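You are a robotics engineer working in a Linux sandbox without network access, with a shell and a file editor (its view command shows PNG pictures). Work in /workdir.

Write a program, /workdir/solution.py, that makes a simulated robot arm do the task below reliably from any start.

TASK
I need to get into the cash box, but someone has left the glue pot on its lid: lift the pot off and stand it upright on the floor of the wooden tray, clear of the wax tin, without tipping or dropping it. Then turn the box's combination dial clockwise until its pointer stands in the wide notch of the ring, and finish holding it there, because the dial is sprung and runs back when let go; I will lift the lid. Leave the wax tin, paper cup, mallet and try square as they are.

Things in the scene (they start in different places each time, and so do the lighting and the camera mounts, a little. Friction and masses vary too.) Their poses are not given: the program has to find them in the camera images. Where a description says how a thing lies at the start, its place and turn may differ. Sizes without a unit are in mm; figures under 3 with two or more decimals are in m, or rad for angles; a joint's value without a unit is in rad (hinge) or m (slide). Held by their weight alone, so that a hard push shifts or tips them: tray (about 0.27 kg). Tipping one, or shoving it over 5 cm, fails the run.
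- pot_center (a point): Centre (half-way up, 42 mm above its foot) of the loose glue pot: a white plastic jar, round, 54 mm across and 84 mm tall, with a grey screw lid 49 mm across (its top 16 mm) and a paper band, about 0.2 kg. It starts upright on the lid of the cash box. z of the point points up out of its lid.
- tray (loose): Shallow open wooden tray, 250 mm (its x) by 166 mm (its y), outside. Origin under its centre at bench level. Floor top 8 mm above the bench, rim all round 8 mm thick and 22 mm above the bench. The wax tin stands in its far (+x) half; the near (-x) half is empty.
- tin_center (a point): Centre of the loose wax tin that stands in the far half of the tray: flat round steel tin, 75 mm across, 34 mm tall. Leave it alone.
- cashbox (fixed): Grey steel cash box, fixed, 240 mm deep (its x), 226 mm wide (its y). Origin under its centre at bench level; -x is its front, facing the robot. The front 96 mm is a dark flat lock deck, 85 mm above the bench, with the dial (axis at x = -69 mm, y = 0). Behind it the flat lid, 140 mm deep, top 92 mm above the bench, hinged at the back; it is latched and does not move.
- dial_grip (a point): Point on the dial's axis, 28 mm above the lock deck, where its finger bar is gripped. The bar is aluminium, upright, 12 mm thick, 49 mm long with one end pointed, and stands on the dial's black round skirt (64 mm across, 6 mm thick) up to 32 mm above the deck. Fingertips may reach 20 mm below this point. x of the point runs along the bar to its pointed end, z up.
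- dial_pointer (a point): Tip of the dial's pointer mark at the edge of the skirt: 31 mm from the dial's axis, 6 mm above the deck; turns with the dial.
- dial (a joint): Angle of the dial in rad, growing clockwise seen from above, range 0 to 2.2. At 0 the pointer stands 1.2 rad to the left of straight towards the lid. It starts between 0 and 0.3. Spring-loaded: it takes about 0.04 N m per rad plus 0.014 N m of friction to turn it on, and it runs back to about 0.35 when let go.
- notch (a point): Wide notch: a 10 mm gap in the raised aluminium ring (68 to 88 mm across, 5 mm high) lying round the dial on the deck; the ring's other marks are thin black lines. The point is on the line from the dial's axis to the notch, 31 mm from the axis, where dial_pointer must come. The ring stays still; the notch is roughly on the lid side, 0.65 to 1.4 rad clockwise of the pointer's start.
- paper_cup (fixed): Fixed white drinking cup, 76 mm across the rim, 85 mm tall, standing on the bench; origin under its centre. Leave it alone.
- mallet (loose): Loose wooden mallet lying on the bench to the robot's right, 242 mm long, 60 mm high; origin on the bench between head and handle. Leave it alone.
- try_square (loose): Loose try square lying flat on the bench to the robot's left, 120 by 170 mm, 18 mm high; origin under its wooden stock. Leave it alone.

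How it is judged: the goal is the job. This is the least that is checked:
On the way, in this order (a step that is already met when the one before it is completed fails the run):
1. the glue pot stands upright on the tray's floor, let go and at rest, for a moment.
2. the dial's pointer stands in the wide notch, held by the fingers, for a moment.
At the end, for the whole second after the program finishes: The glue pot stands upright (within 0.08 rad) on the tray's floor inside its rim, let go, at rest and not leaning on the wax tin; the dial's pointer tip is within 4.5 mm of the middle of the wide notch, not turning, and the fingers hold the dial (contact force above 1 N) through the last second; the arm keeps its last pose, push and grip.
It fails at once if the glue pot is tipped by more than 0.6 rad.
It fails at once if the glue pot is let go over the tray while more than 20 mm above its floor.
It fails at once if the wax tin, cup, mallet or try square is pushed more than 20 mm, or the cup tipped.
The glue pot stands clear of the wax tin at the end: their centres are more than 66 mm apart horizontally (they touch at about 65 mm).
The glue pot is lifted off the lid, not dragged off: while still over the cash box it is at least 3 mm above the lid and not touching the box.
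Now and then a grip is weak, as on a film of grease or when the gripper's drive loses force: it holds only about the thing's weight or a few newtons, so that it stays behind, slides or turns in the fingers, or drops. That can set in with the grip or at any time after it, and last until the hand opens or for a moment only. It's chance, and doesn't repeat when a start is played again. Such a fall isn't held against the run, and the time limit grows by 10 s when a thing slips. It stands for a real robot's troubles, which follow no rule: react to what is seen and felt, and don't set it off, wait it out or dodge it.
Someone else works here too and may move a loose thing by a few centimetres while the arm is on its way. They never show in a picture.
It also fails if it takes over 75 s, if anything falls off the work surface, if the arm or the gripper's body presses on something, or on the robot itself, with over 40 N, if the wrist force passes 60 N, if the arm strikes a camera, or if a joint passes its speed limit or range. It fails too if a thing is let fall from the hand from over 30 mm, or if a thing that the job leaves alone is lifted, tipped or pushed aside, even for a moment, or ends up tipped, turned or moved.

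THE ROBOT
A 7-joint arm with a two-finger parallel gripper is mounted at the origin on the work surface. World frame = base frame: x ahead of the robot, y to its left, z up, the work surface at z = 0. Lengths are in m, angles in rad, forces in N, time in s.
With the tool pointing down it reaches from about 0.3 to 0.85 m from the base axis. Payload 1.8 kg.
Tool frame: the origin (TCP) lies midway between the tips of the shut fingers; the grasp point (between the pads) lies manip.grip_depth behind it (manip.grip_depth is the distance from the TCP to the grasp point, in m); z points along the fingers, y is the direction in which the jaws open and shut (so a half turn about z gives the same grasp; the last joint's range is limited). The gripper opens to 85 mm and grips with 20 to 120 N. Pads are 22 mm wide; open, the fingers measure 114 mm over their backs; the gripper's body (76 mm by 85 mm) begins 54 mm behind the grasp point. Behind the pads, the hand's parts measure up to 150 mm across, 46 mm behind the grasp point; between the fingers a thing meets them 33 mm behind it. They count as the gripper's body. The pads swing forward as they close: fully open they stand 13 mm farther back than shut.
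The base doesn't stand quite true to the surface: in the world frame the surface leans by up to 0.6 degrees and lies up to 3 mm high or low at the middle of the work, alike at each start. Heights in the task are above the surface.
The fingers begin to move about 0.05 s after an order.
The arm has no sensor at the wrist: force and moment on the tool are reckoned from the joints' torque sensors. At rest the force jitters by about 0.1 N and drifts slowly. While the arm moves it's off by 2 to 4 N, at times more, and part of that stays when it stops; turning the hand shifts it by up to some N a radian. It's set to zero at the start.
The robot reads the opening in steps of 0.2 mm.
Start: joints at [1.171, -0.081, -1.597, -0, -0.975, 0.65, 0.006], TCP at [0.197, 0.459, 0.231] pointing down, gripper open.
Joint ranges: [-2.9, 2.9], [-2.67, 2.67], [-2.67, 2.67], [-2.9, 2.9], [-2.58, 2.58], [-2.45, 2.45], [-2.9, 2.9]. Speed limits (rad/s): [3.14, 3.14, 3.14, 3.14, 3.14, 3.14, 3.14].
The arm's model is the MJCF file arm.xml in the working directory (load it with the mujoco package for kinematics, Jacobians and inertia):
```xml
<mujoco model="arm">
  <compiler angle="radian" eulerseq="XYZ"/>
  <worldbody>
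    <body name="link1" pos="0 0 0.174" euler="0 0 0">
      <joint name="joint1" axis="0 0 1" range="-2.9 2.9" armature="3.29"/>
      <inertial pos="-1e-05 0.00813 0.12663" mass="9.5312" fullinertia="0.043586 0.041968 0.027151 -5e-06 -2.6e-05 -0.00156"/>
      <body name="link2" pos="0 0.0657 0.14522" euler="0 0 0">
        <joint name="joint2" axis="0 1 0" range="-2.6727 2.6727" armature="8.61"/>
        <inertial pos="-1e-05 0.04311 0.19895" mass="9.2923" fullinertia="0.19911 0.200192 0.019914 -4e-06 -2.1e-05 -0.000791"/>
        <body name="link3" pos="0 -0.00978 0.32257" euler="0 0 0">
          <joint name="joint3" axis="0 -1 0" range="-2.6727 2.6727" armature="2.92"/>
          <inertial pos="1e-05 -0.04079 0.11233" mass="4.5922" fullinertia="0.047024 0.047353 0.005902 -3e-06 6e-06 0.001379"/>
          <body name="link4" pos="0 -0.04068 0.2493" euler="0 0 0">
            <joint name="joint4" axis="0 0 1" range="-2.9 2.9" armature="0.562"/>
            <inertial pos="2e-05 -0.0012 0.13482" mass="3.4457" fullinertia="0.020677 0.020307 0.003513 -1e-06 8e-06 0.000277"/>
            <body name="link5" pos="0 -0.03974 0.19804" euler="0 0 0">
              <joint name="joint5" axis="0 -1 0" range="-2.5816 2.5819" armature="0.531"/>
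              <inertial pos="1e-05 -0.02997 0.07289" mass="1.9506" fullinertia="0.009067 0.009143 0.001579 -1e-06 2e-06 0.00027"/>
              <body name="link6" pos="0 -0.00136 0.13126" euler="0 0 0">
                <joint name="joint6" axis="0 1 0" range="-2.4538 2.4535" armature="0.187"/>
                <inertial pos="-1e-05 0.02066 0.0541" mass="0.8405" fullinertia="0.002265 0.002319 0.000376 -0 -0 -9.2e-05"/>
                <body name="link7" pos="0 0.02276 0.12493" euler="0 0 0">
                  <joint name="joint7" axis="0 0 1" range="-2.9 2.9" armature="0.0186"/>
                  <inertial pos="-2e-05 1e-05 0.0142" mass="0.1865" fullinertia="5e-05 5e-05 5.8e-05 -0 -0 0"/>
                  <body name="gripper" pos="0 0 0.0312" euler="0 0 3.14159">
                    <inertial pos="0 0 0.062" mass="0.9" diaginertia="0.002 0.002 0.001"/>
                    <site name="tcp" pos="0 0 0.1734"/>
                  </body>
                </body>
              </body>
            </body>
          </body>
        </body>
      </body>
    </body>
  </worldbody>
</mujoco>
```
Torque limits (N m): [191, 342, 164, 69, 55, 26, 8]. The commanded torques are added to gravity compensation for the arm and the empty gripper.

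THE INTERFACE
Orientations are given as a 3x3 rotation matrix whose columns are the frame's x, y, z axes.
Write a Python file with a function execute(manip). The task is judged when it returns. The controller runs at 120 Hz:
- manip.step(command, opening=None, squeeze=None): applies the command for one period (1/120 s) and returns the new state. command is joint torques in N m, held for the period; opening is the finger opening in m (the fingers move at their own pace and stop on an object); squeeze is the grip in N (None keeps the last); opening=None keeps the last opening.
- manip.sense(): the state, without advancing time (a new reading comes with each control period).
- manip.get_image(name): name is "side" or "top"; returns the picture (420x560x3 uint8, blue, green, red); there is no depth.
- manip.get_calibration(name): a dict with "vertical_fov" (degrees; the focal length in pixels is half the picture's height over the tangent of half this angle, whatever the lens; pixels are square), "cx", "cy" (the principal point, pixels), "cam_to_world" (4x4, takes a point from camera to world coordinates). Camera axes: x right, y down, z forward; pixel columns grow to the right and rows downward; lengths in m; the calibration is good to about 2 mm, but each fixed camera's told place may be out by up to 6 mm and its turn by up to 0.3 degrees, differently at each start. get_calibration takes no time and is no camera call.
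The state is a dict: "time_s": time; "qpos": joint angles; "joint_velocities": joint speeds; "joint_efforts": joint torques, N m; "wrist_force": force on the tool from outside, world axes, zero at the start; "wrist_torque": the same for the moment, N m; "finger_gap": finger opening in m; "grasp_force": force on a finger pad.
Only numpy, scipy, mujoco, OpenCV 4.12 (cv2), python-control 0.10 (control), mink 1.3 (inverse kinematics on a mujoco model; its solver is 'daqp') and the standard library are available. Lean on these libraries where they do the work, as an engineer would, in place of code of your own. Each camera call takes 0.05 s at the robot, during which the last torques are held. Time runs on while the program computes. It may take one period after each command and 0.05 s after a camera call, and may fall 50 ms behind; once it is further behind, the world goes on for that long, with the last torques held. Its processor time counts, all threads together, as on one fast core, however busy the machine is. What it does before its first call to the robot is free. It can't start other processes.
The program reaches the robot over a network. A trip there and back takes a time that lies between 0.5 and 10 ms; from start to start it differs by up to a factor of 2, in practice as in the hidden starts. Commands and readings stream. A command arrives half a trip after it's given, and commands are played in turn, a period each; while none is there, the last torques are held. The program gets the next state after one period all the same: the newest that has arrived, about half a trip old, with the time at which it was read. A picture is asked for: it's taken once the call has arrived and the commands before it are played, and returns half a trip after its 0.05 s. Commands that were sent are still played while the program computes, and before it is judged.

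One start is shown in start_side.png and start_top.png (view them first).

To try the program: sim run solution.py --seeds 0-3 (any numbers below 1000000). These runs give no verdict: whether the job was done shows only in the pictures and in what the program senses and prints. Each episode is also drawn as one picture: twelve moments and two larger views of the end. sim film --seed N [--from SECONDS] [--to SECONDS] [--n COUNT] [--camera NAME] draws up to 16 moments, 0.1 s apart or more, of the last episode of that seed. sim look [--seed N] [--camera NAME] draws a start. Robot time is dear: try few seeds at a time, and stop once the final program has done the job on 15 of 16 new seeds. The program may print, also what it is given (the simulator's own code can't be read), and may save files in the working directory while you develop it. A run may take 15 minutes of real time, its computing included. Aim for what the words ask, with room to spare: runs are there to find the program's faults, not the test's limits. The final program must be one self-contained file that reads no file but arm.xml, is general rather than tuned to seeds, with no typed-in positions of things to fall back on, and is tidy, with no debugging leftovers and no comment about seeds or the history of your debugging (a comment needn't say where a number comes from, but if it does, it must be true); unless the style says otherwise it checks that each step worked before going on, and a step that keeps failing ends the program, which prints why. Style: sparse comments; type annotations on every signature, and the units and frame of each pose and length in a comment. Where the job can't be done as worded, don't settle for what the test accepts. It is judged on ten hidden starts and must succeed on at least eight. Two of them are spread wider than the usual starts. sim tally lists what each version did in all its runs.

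View /workdir/start_side.png

View /workdir/start_top.png

```bash
cd /workdir; ls -la; sim --help; sim run --help; sim look --help; sim film --help; nproc; python -V
```

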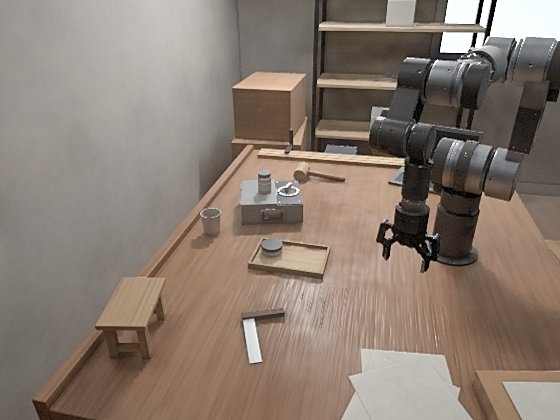

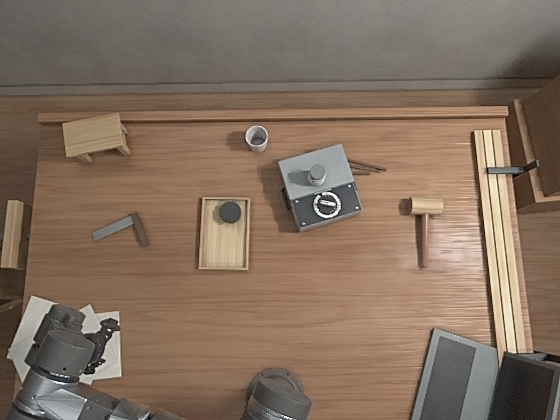

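```text
total 656
drwxr-xr-x  3 agent agent   4096 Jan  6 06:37 .
drwxr-xr-x 23 root  root    4096 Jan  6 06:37 ..
-rw-r--r--  1 agent agent   2429 Jan  1  1970 arm.xml
drwxr-xr-x  2 agent agent   4096 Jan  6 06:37 pics
-rw-r--r--  1 agent agent 319545 Jan  1  1970 start_side.png
-rw-r--r--  1 agent agent 328749 Jan  1  1970 start_top.png
usage: sim [-h] {run,look,film,tally} ...

positional arguments:
  {run,look,film,tally}

options:
  -h, --help            show this help message and exit
usage: sim run [-h] [--seeds SEEDS] [--film] program

positional arguments:
  program

options:
  -h, --help     show this help message and exit
  --seeds SEEDS
  --film
usage: sim look [-h] [--seed SEED] [--camera CAMERA]

options:
  -h, --help       show this help message and exit
  --seed SEED
  --camera CAMERA
usage: sim film [-h] [--seed SEED] [--from START] [--to STOP] [--n N]
                [--camera CAMERA]

options:
  -h, --help       show this help message and exit
  --seed SEED
  --from START
  --to STOP
  --n N
  --camera CAMERA
4
Python 3.13.15
```

```bash
cd /workdir; for s in 0 1 2; do sim look --seed $s; done; ls -la pics; python -c "
import cv2,numpy as np
t=cv2.imread('start_top.png');s=cv2.imread('start_side.png')
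a=cv2.resize(t[130:280,180:380],None,fx=6,fy=6,interpolation=cv2.INTER_CUBIC)
b=cv2.resize(s[150:290,180:380],None,fx=6,fy=6,interpolation=cv2.INTER_CUBIC)
cv2.imwrite('z.png',np.vstack([a,b]))"
```

View /workdir/z.png

```text
picture: /workdir/pics/look_1.png
picture: /workdir/pics/look_2.png
picture: /workdir/pics/look_3.png
total 996
drwxr-xr-x 2 agent agent   4096 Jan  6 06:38 .
drwxr-xr-x 3 agent agent   4096 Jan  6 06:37 ..
-rw-r--r-- 1 agent agent 334360 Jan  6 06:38 look_1.png
-rw-r--r-- 1 agent agent 336264 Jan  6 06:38 look_2.png
-rw-r--r-- 1 agent agent 333239 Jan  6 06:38 look_3.png
```

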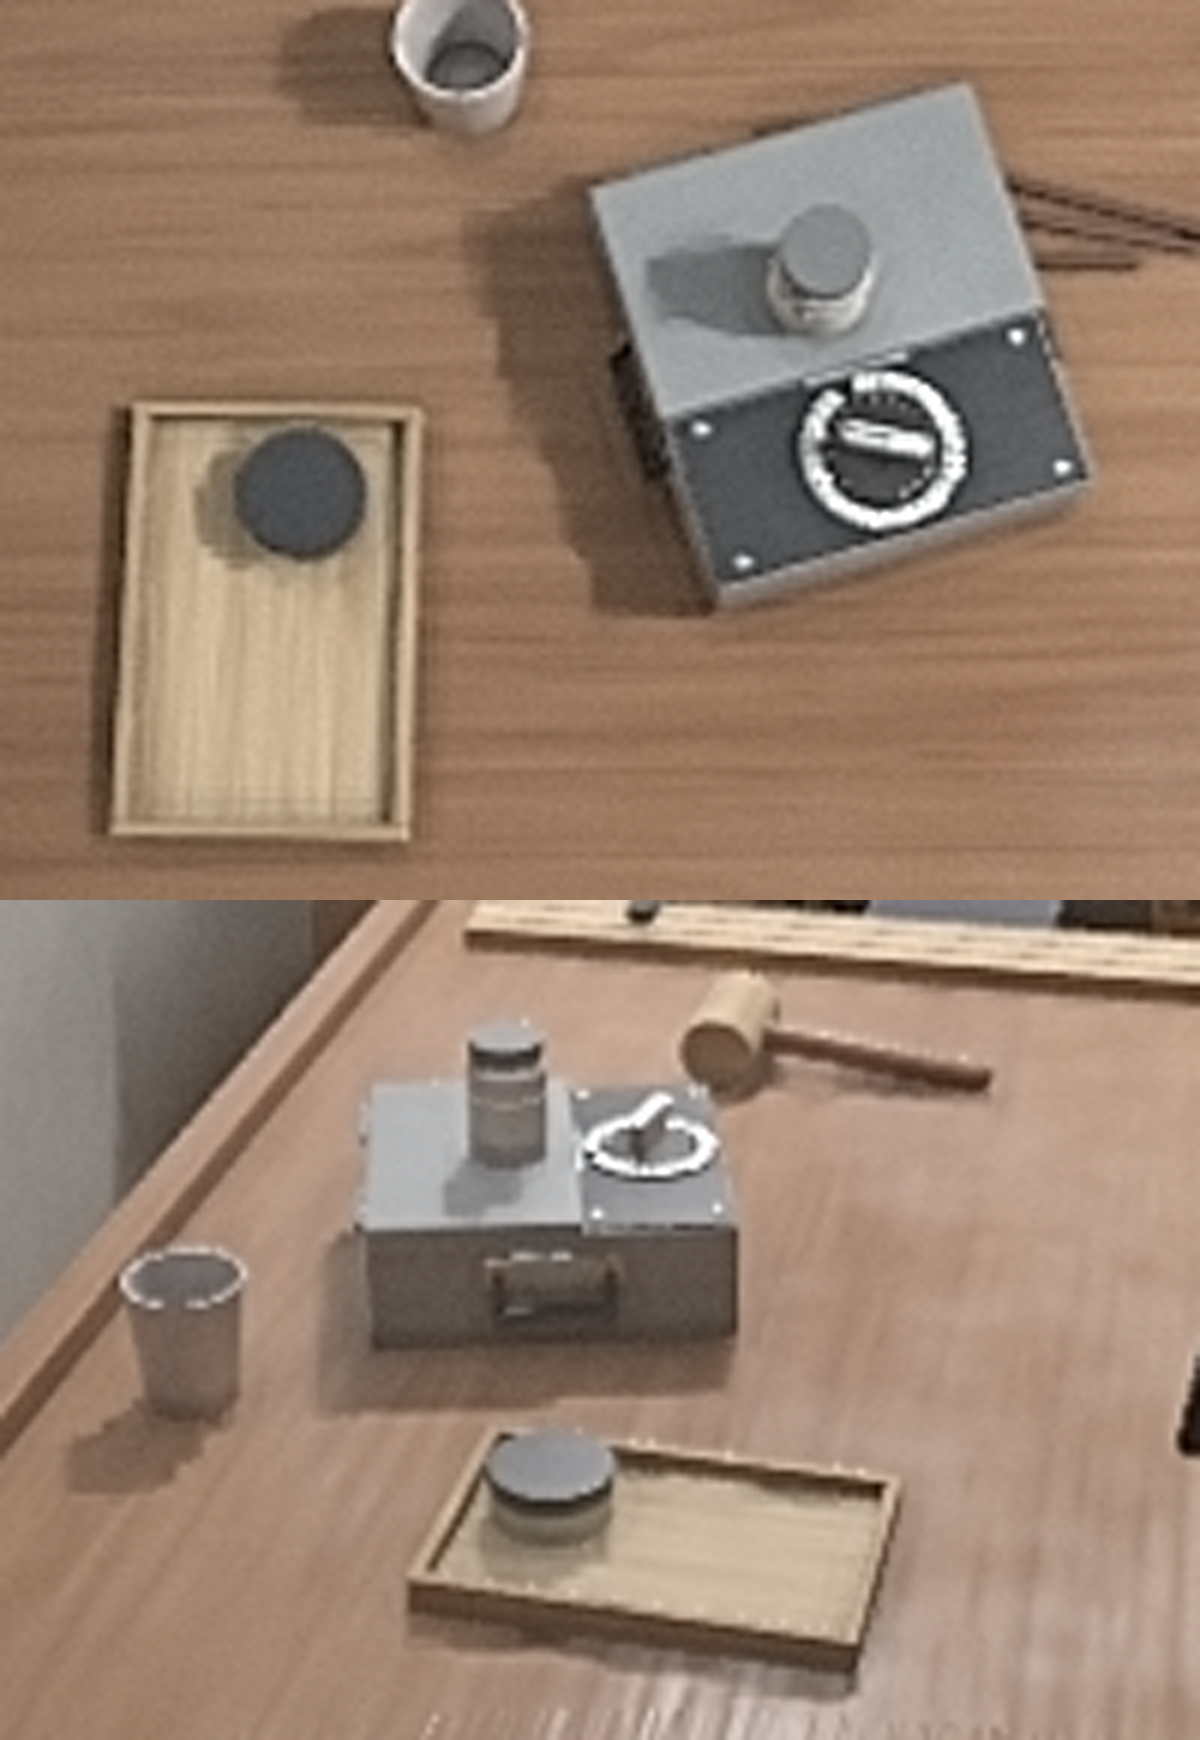

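```bash
cd /workdir; mkdir -p data; cat > probe.py <<'E'
import numpy as np, pickle, time, os
def execute(manip):
    s=manip.sense(); q0=np.array(s['qpos'])
    d={'cal':{n:manip.get_calibration(n) for n in('top','side')},'img':{'top':[],'side':[]}}
    for k in range(3):
        for n in('top','side'): d['img'][n].append(manip.get_image(n))
    s=manip.step(np.zeros(7))
    n=len(os.listdir('data'))
    pickle.dump(d,open(f'data/p{time.time_ns()}.pkl','wb'))
    print(manip.grip_depth,s,d['cal'],[a for a in dir(manip) if a[0]!='_'])
E
sim run probe.py --seeds 0-1; ls data pics
```

```text
seed 0: ran (1.62 s)
  peaks (forces smoothed over 0.04 s; joint_speed as a share of its limit): {'wrist_N': 1.53, 'joint_speed': 0.03}
  printed:
    0.0187 {'time_s': 0.3167, 'qpos': array([ 1.17122291e+00, -7.59890344e-02, -1.60960836e+00,  1.34151503e-03,
           -9.77162589e-01,  6.50364323e-01,  6.20018230e-03]), 'joint_velocities': array([ 2.97905651e-04,  5.48980062e-04, -1.23031384e-03, -4.19171790e-05,
           -1.66286084e-04,  1.33822889e-05,  2.16371711e-04]), 'joint_efforts': array([ -0.08415355, -32.88016383,  37.67369887,  -1.70289397,
             2.5879023 ,  -0.19712952,   0.04296331]), 'wrist_force': array([-0.14847182, -0.49748995,  0.40360548]), 'wrist_torque': array([-0.10369292,  0.02928226,  0.03324729]), 'grasp_force': 0.0, 'finger_gap': 0.08543999999999999} {'top': {'vertical_fov': 51.90869411674246, 'cx': 279.80342569130806, 'cy': 211.74894659776223, 'cam_to_world': array([[-0.02276798, -0.97980285,  0.19866554,  0.32962888],
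           [-0.99973656,  0.02173684, -0.00736997, -0.01096695],
           [ 0.00290275, -0.198781  , -0.98003964,  1.4708012 ],
           [ 0.        ,  0.        ,  0.        ,  1.        ]])}, 'side': {'vertical_fov': 51.984718372497554, 'cx': 281.6745591046491, 'cy': 206.26194316655798, 'cam_to_world': array([[-0.97518442, -0.11585572,  0.18866053,  0.30947231],
           [-0.22041286,  0.42791308, -0.87653212,  1.36777248],
           [ 0.02082095, -0.89636368, -0.44283026,  0.79849444],
           [ 0.        ,  0.        ,  0.        ,  1.        ]])}} ['IKError', 'get_calibration', 'get_image', 'grip_depth', 'sense', 'step']
seed 1: ran (1.62 s)
  peaks (forces smoothed over 0.04 s; joint_speed as a share of its limit): {'wrist_N': 1.53, 'joint_speed': 0.03}
  printed:
    0.0187 {'time_s': 0.325, 'qpos': array([ 1.17122061e+00, -7.59721593e-02, -1.60964079e+00,  1.34703297e-03,
           -9.77172909e-01,  6.50370262e-01,  6.19985631e-03]), 'joint_velocities': array([-3.30318079e-04, -9.44656484e-06, -1.83201397e-04, -4.86951764e-04,
           -3.64301292e-04, -2.21266163e-04,  2.26482258e-05]), 'joint_efforts': array([-2.76130975e-01, -3.27415399e+01,  3.72352445e+01, -1.80555115e+00,
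            2.21332681e+00,  5.56454439e-02,  3.69490751e-02]), 'wrist_force': array([-0.16142359,  0.52324893,  0.5016174 ]), 'wrist_torque': array([0.01960645, 0.00593199, 0.03615881]), 'grasp_force': 0.0, 'finger_gap': 0.08543999999999999} {'top': {'vertical_fov': 51.90869411674246, 'cx': 279.80342569130806, 'cy': 211.74894659776223, 'cam_to_world': array([[-3.71768364e-02, -9.78057531e-01,  2.04991096e-01,
             3.12170532e-01],
           [-9.99299547e-01,  3.72640136e-02, -3.43647425e-03,
            -2.87613565e-04],
           [-4.27772145e-03, -2.04975266e-01, -9.78757805e-01,
             1.49184629e+00],
           [ 0.00000000e+00,  0.00000000e+00,  0.00000000e+00,
             1.00000000e+00]])}, 'side': {'vertical_fov': 51.984718372497554, 'cx': 281.6745591046491, 'cy': 206.26194316655798, 'cam_to_world': array([[-0.97984154, -0.07448386,  0.18537184,  0.30907157],
           [-0.19907596,  0.44166669, -0.87481386,  1.38217434],
           [-0.01671306, -0.89408204, -0.44759132,  0.81284087],
           [ 0.        ,  0.        ,  0.        ,  1.        ]])}} ['IKError', 'get_calibration', 'get_image', 'grip_depth', 'sense', 'step']
seed 0 drawn, picture: /workdir/pics/film_2_0.png
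seed 1 drawn, picture: /workdir/pics/film_2_1.png
2 run
data:
p1799217509435469261.pkl
p1799217509482619674.pkl

pics:
film_2_0.png
film_2_1.png
look_1.png
look_2.png
look_3.png
```

```bash
cd /workdir; sed -i 's/^    print(.*/    print(d["cal"]["top"]["cam_to_world"][:3,3])/' probe.py; sim run probe.py --seeds 2-15 | grep -A2 -E "^seed.*ran" | grep -v peaks >/dev/null; ls data | wc -l
cat > mont.py <<'E'
import pickle,glob,cv2,numpy as np
D=[pickle.load(open(f,'rb')) for f in sorted(glob.glob('data/p*.pkl'))]
for n,(sl,f) in {'top':(np.s_[90:320,130:450],1.5),'side':(np.s_[130:330,130:400],1.75)}.items():
    T=[cv2.resize(d['img'][n][0][sl],None,fx=f,fy=f,interpolation=cv2.INTER_CUBIC) for d in D]
    for i,t in enumerate(T): cv2.putText(t,str(i),(5,20),0,.7,(0,255,0),2)
    cv2.imwrite(f'm_{n}.png',np.vstack([np.hstack(T[i:i+4]) for i in range(0,16,4)]))
a=np.array(D[0]['img']['top']).astype(float);print(np.std(a[0]-a[1])/1.414)
E
python mont.py
```

View /workdir/m_top.png

View /workdir/m_side.png

```text
16
2.499753472079946
```

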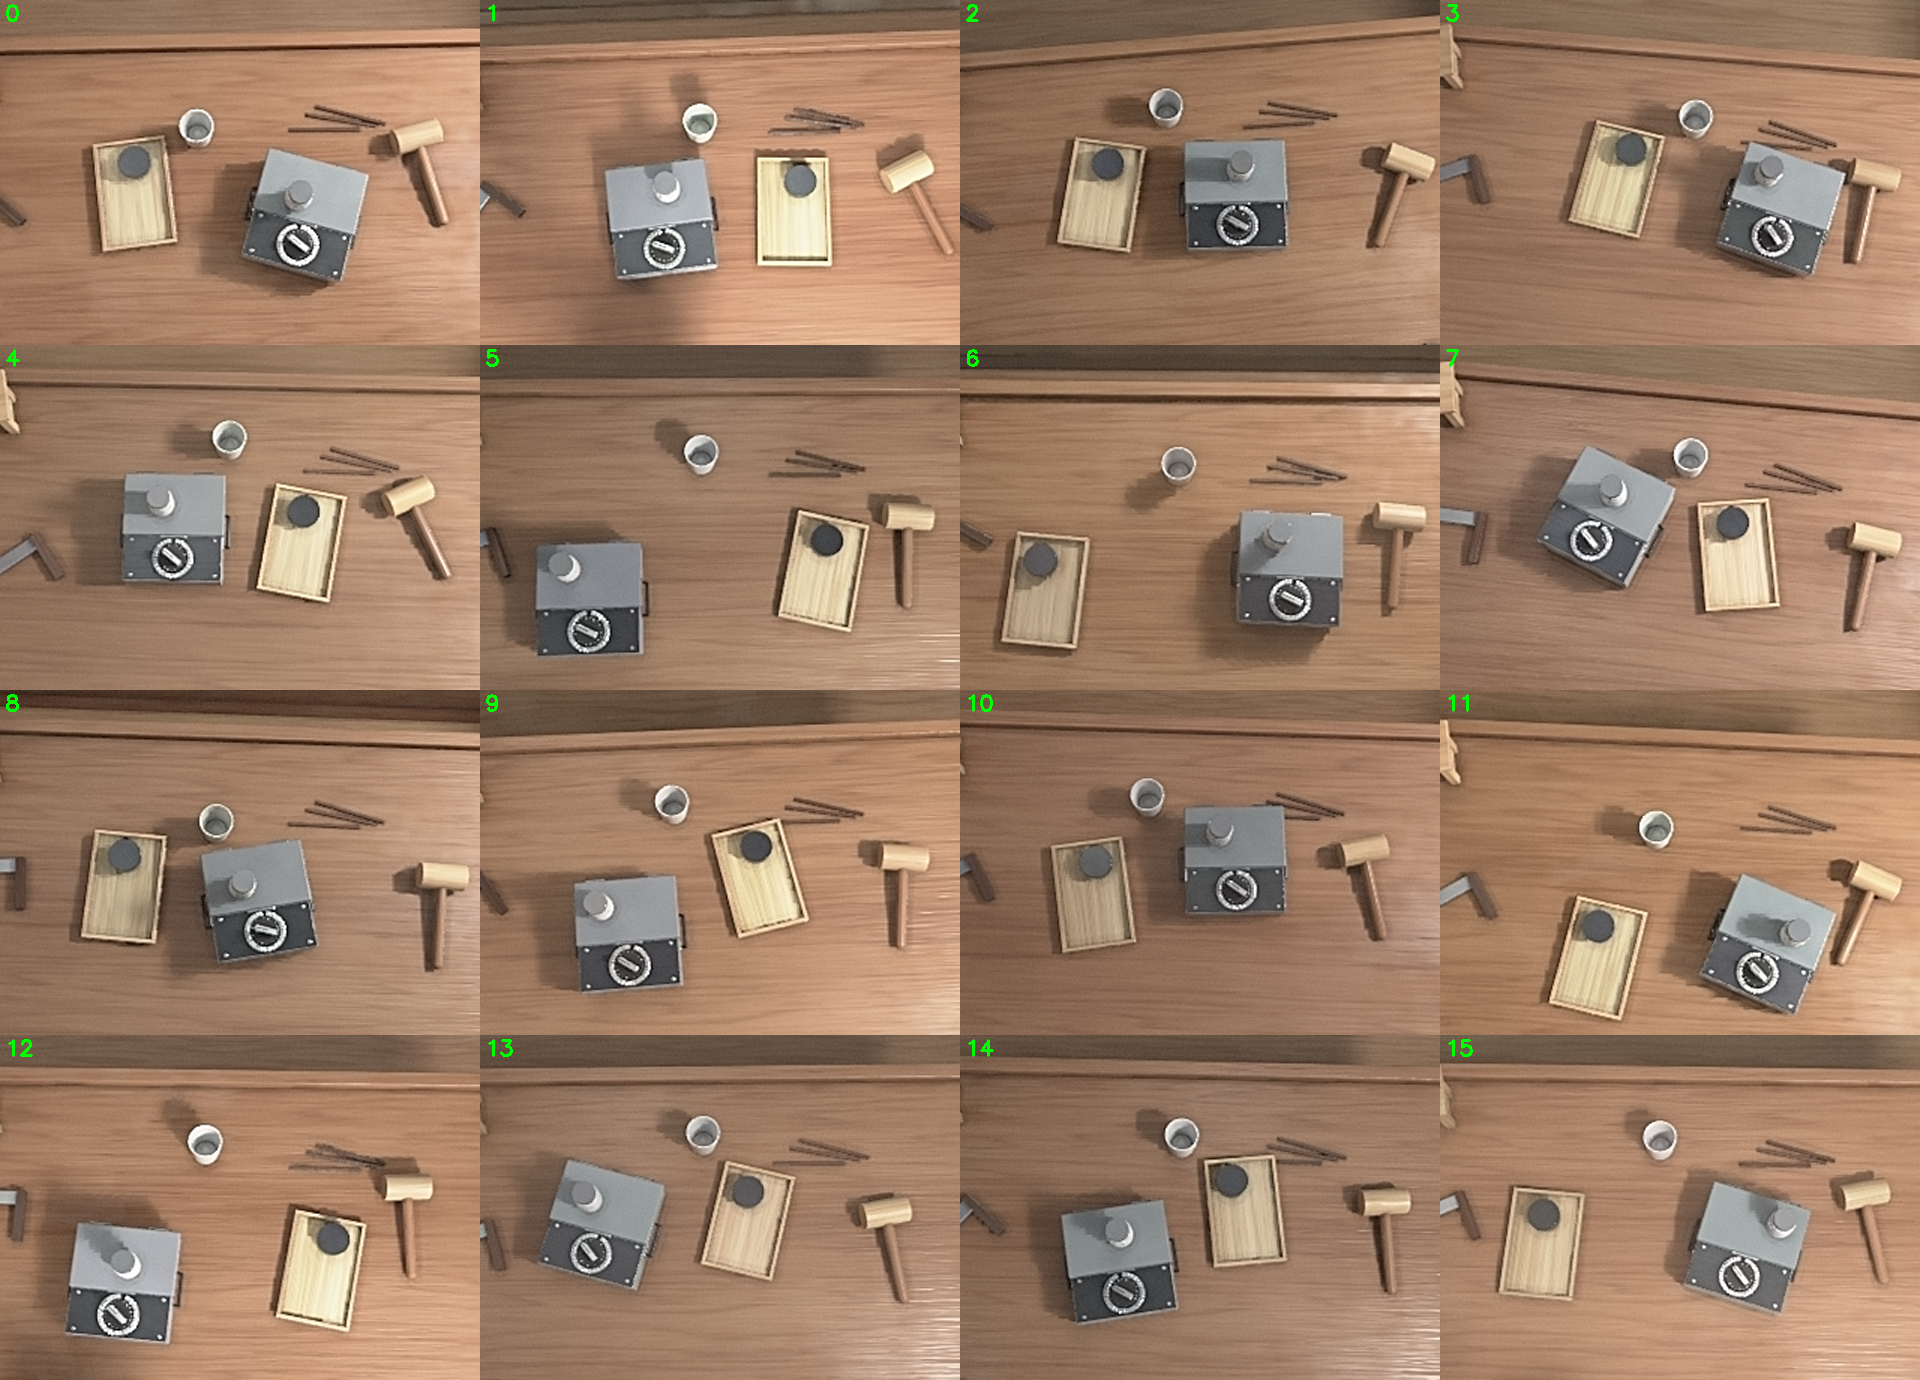

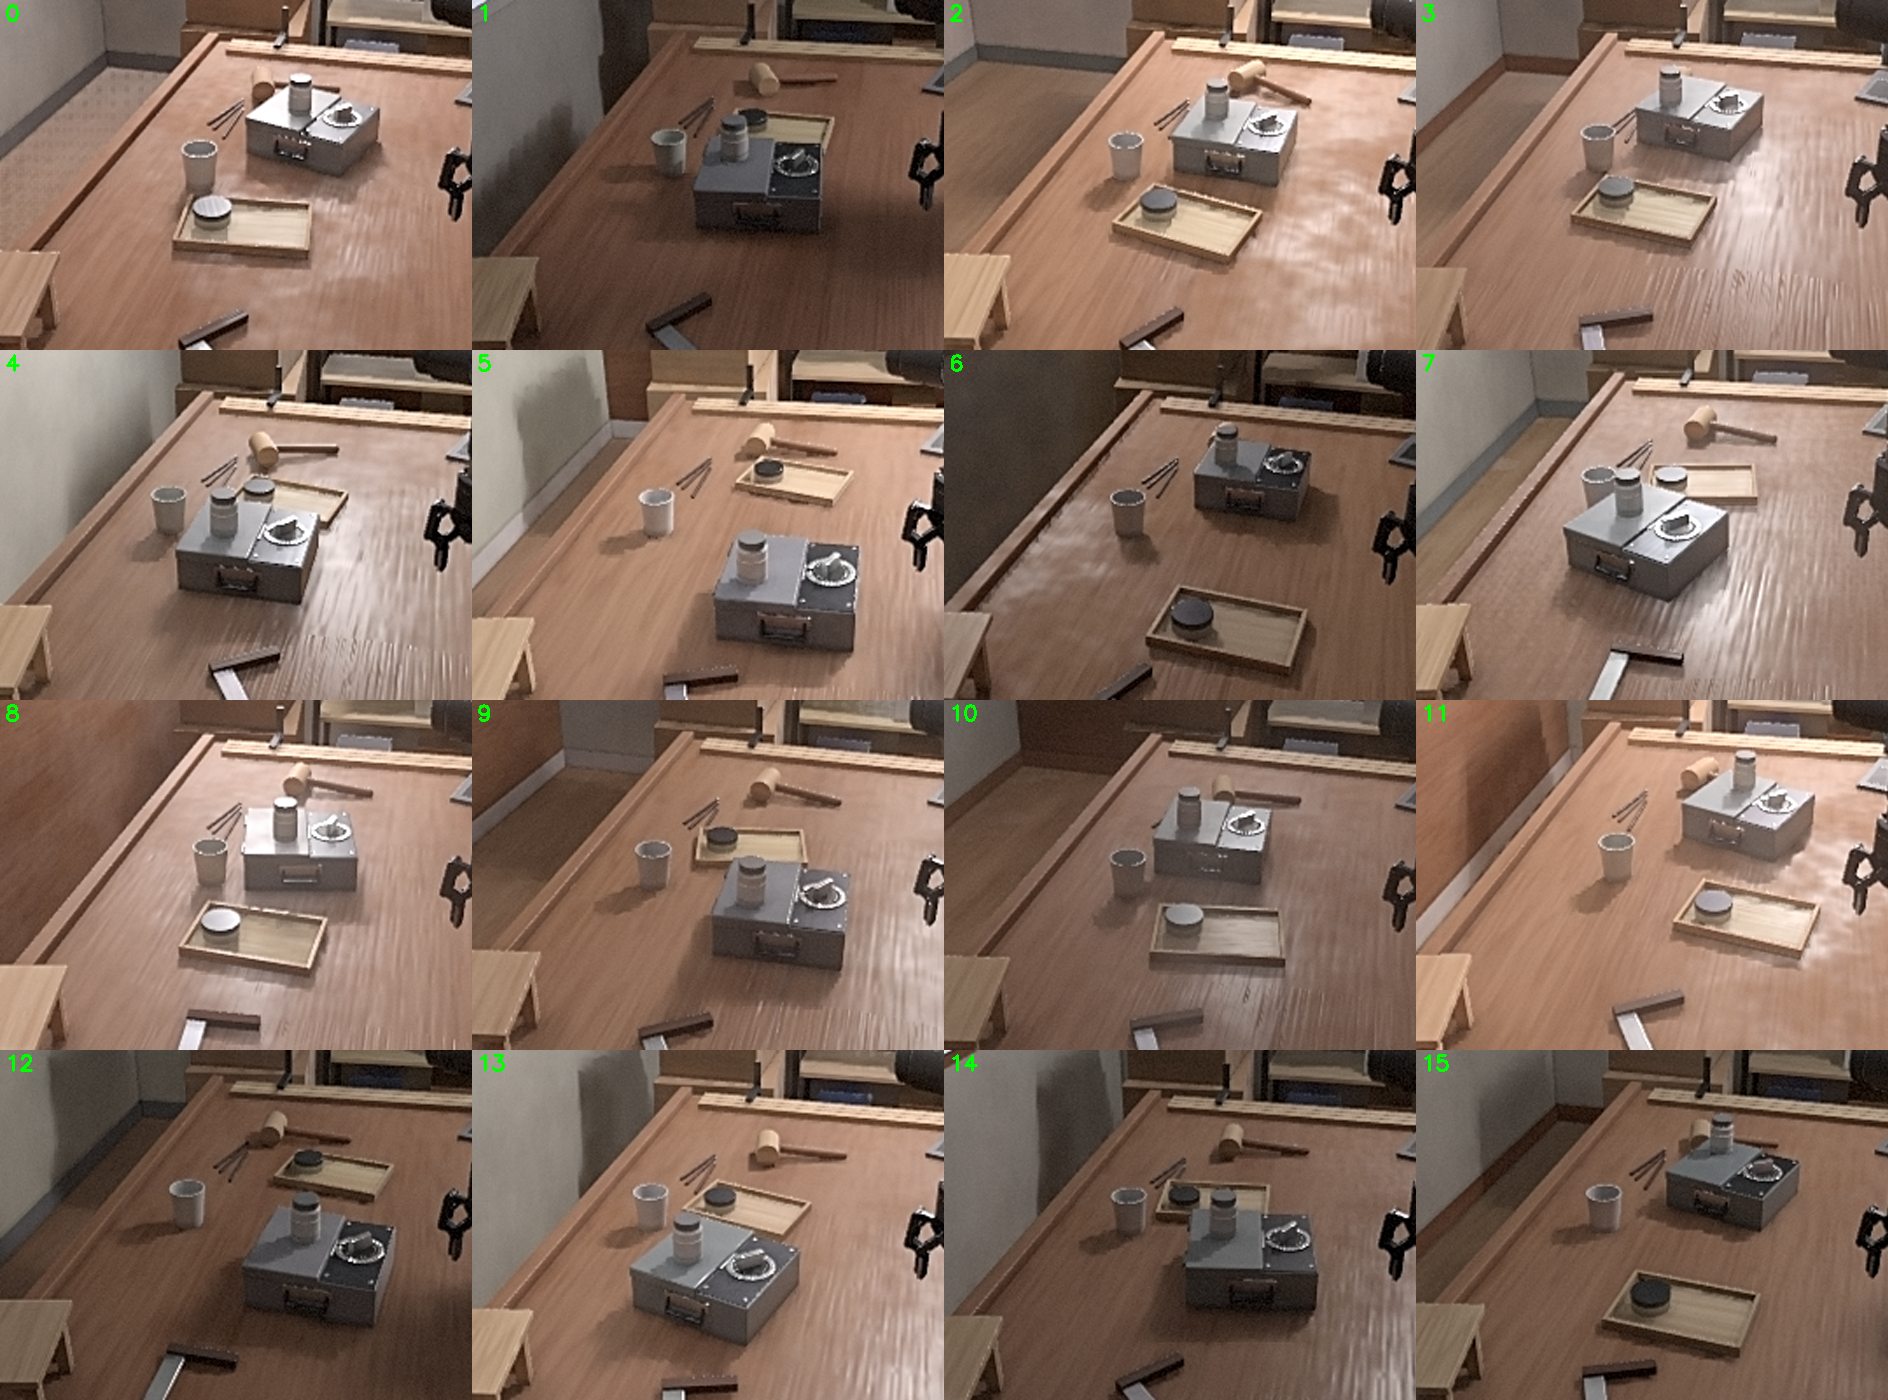

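```bash
cd /workdir; cat > v0.py <<'E'
import pickle,glob,cv2,numpy as np
D=[pickle.load(open(f,'rb')) for f in sorted(glob.glob('data/p*.pkl'))]
def P(c):
    f=210/np.tan(np.radians(c['vertical_fov'])/2);K=np.array([[f,0,c['cx']],[0,f,c['cy']],[0,0,1]])
    return K@np.linalg.inv(c['cam_to_world'])[:3]
def warp(im,p,z,x0,y0,n,m,res):
    A=np.array([[0,-res,x0],[-res,0,y0],[0,0,z],[0,0,1]])
    return cv2.warpPerspective(im,p@A,(m,n),flags=cv2.INTER_CUBIC|cv2.WARP_INVERSE_MAP)
T=[];S=[]
for d in D:
    im=np.mean(d['img']['top'],0).astype(np.float32);p=P(d['cal']['top'])
    w=warp(im,p,.09,.9,.6,300,600,.002).mean(2)
    r=np.hypot(*np.mgrid[-25:26,-25:26])*2
    t=((r>34)&(r<44)).astype(np.float32)
    c=cv2.matchTemplate(w,t,cv2.TM_CCOEFF_NORMED);_,mx,_,l=cv2.minMaxLoc(c)
    x,y=.9-(l[1]+25)*.002,.6-(l[0]+25)*.002;print(round(mx,2),round(x,3),round(y,3))
    T.append(warp(im,p,.09,x+.23,y+.16,450,480,.00067).clip(0,255).astype(np.uint8))
    u=P(d['cal']['side'])@[x+.07,y,.11,1];u=(u[:2]/u[2]).astype(int)
    s=np.mean(d['img']['side'],0)[u[1]-35:u[1]+35,u[0]-45:u[0]+45]
    S.append(cv2.resize(s,None,fx=5.3,fy=5.3,interpolation=cv2.INTER_CUBIC).clip(0,255).astype(np.uint8))
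cv2.imwrite('m_top.png',np.vstack([np.hstack(T[i:i+4]) for i in range(0,16,4)]))
cv2.imwrite('m_side.png',np.vstack([np.hstack(S[i:i+4]) for i in range(0,16,4)]))
cv2.imwrite('z.png',np.vstack([cv2.resize(D[k]['img']['top'][0][70:150],None,fx=2.5,fy=6,interpolation=cv2.INTER_CUBIC) for k in (6,4,10)]))
E
python v0.py
```

View /workdir/m_top.png

View /workdir/m_side.png

View /workdir/z.png

```text
0.69 0.472 -0.174
0.63 0.464 0.088
0.69 0.512 -0.126
0.67 0.508 -0.244
0.65 0.522 0.118
0.69 0.38 0.232
0.67 0.46 -0.252
0.67 0.562 0.162
0.71 0.484 -0.118
0.69 0.424 0.158
0.72 0.554 -0.138
0.65 0.394 -0.21
0.69 0.396 0.21
0.68 0.53 0.242
0.67 0.422 0.11
0.68 0.466 -0.158
```

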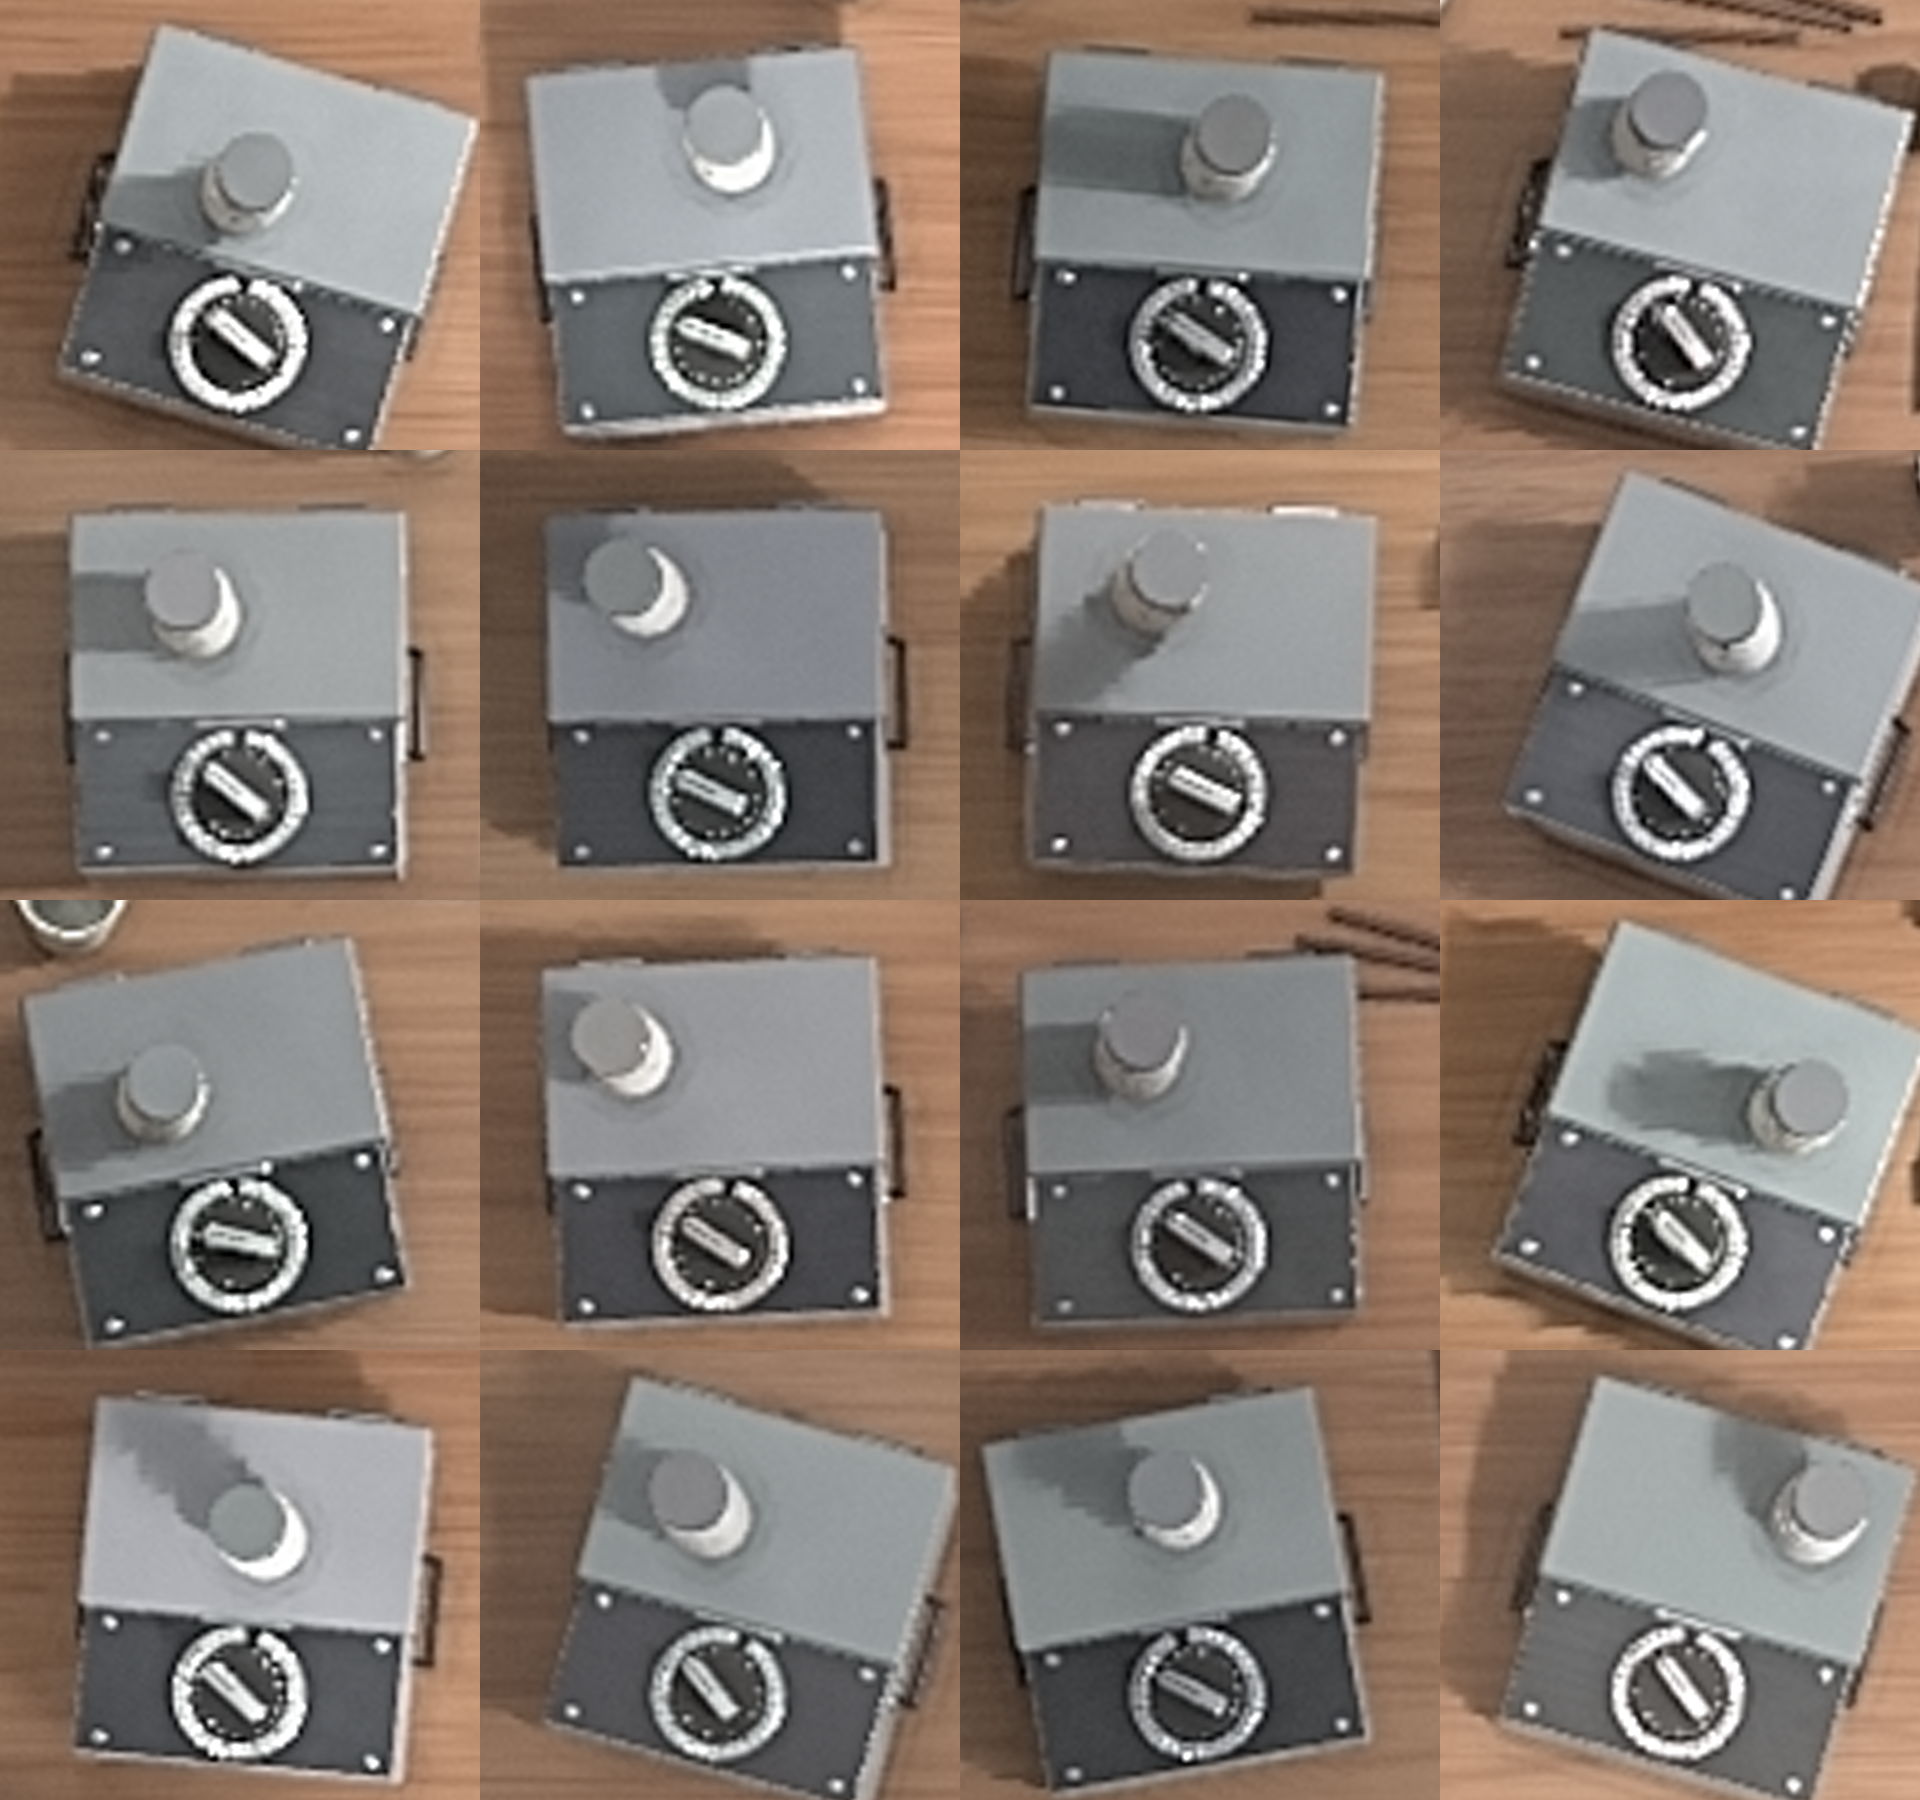

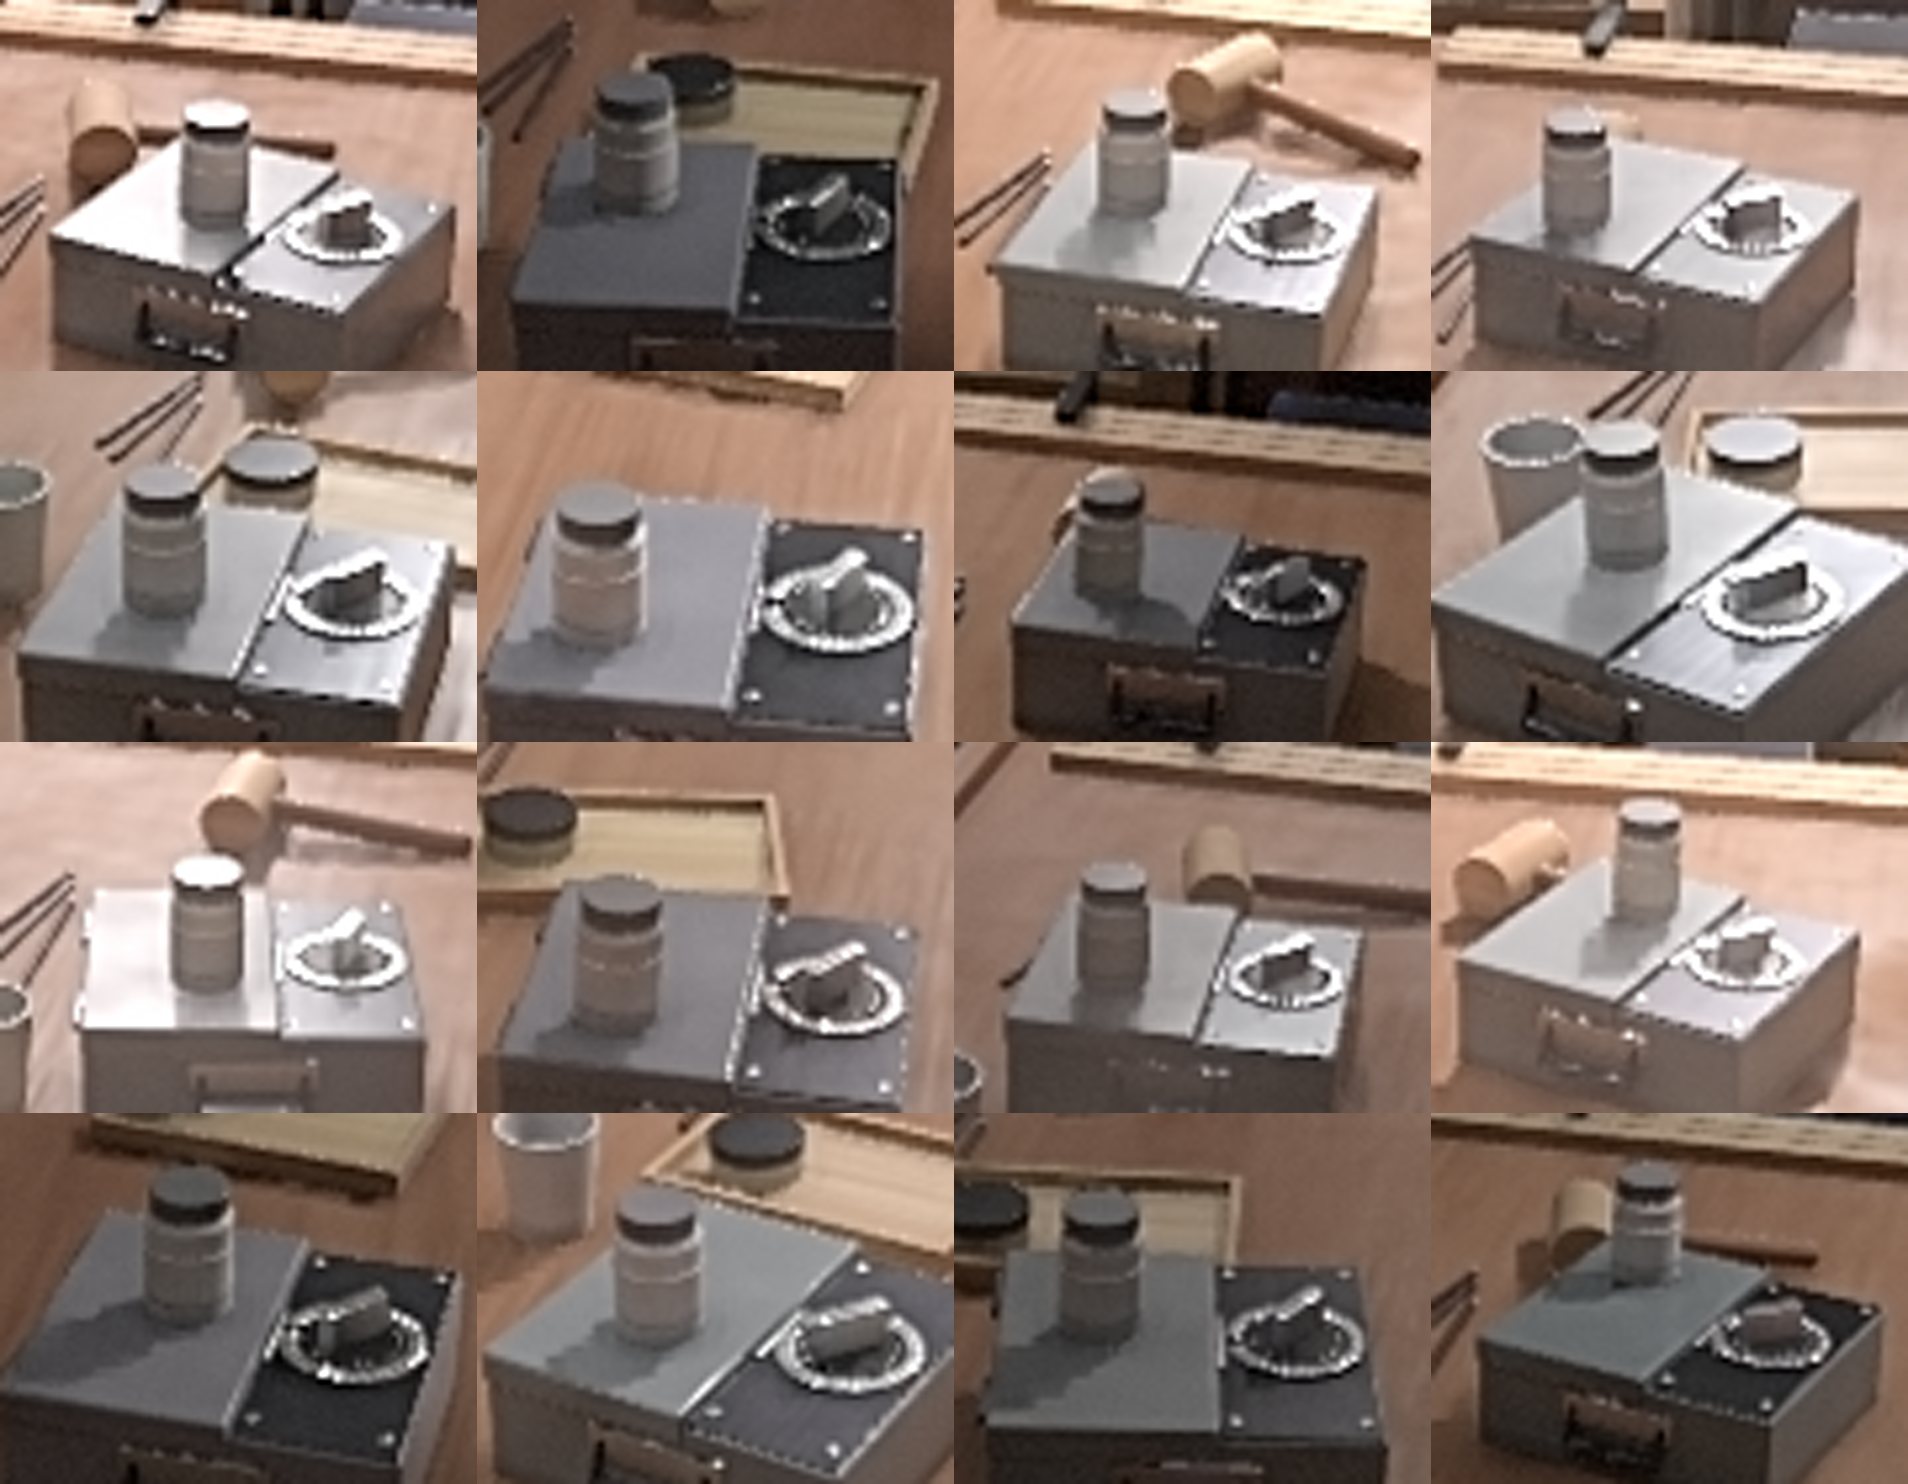

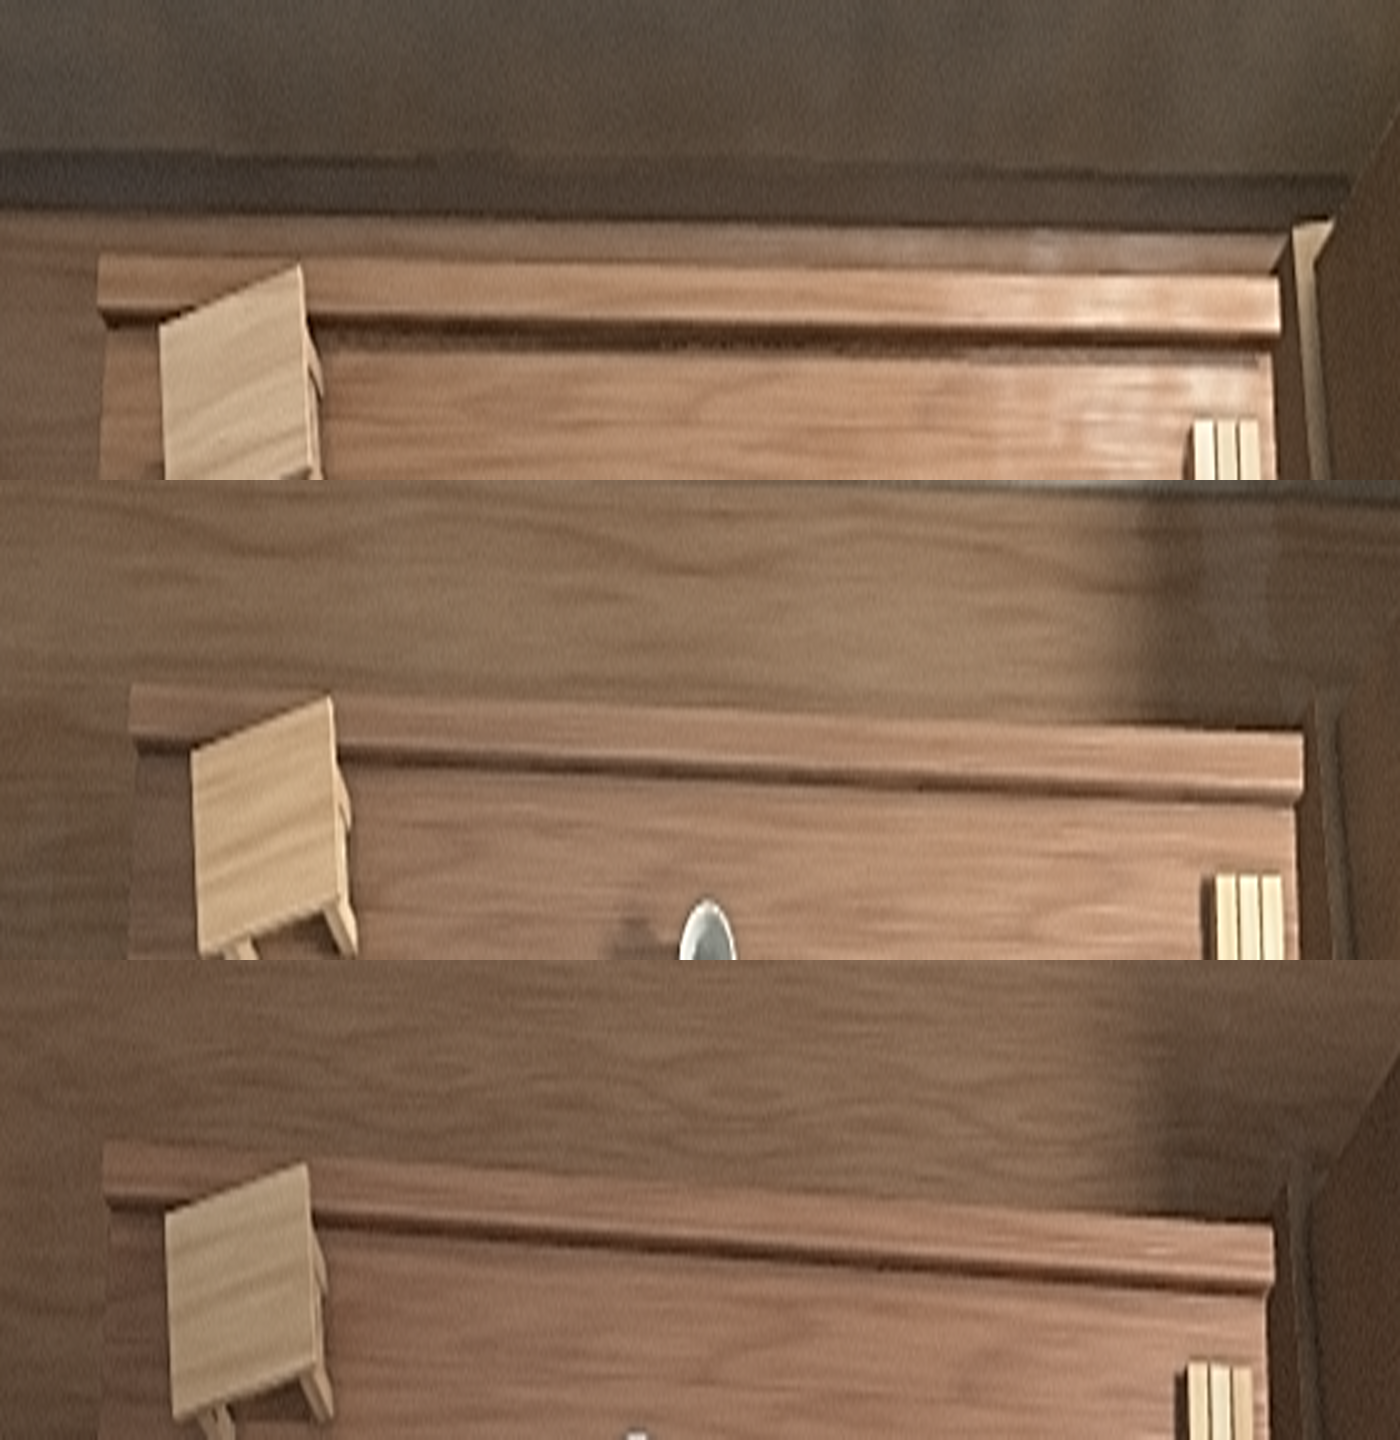

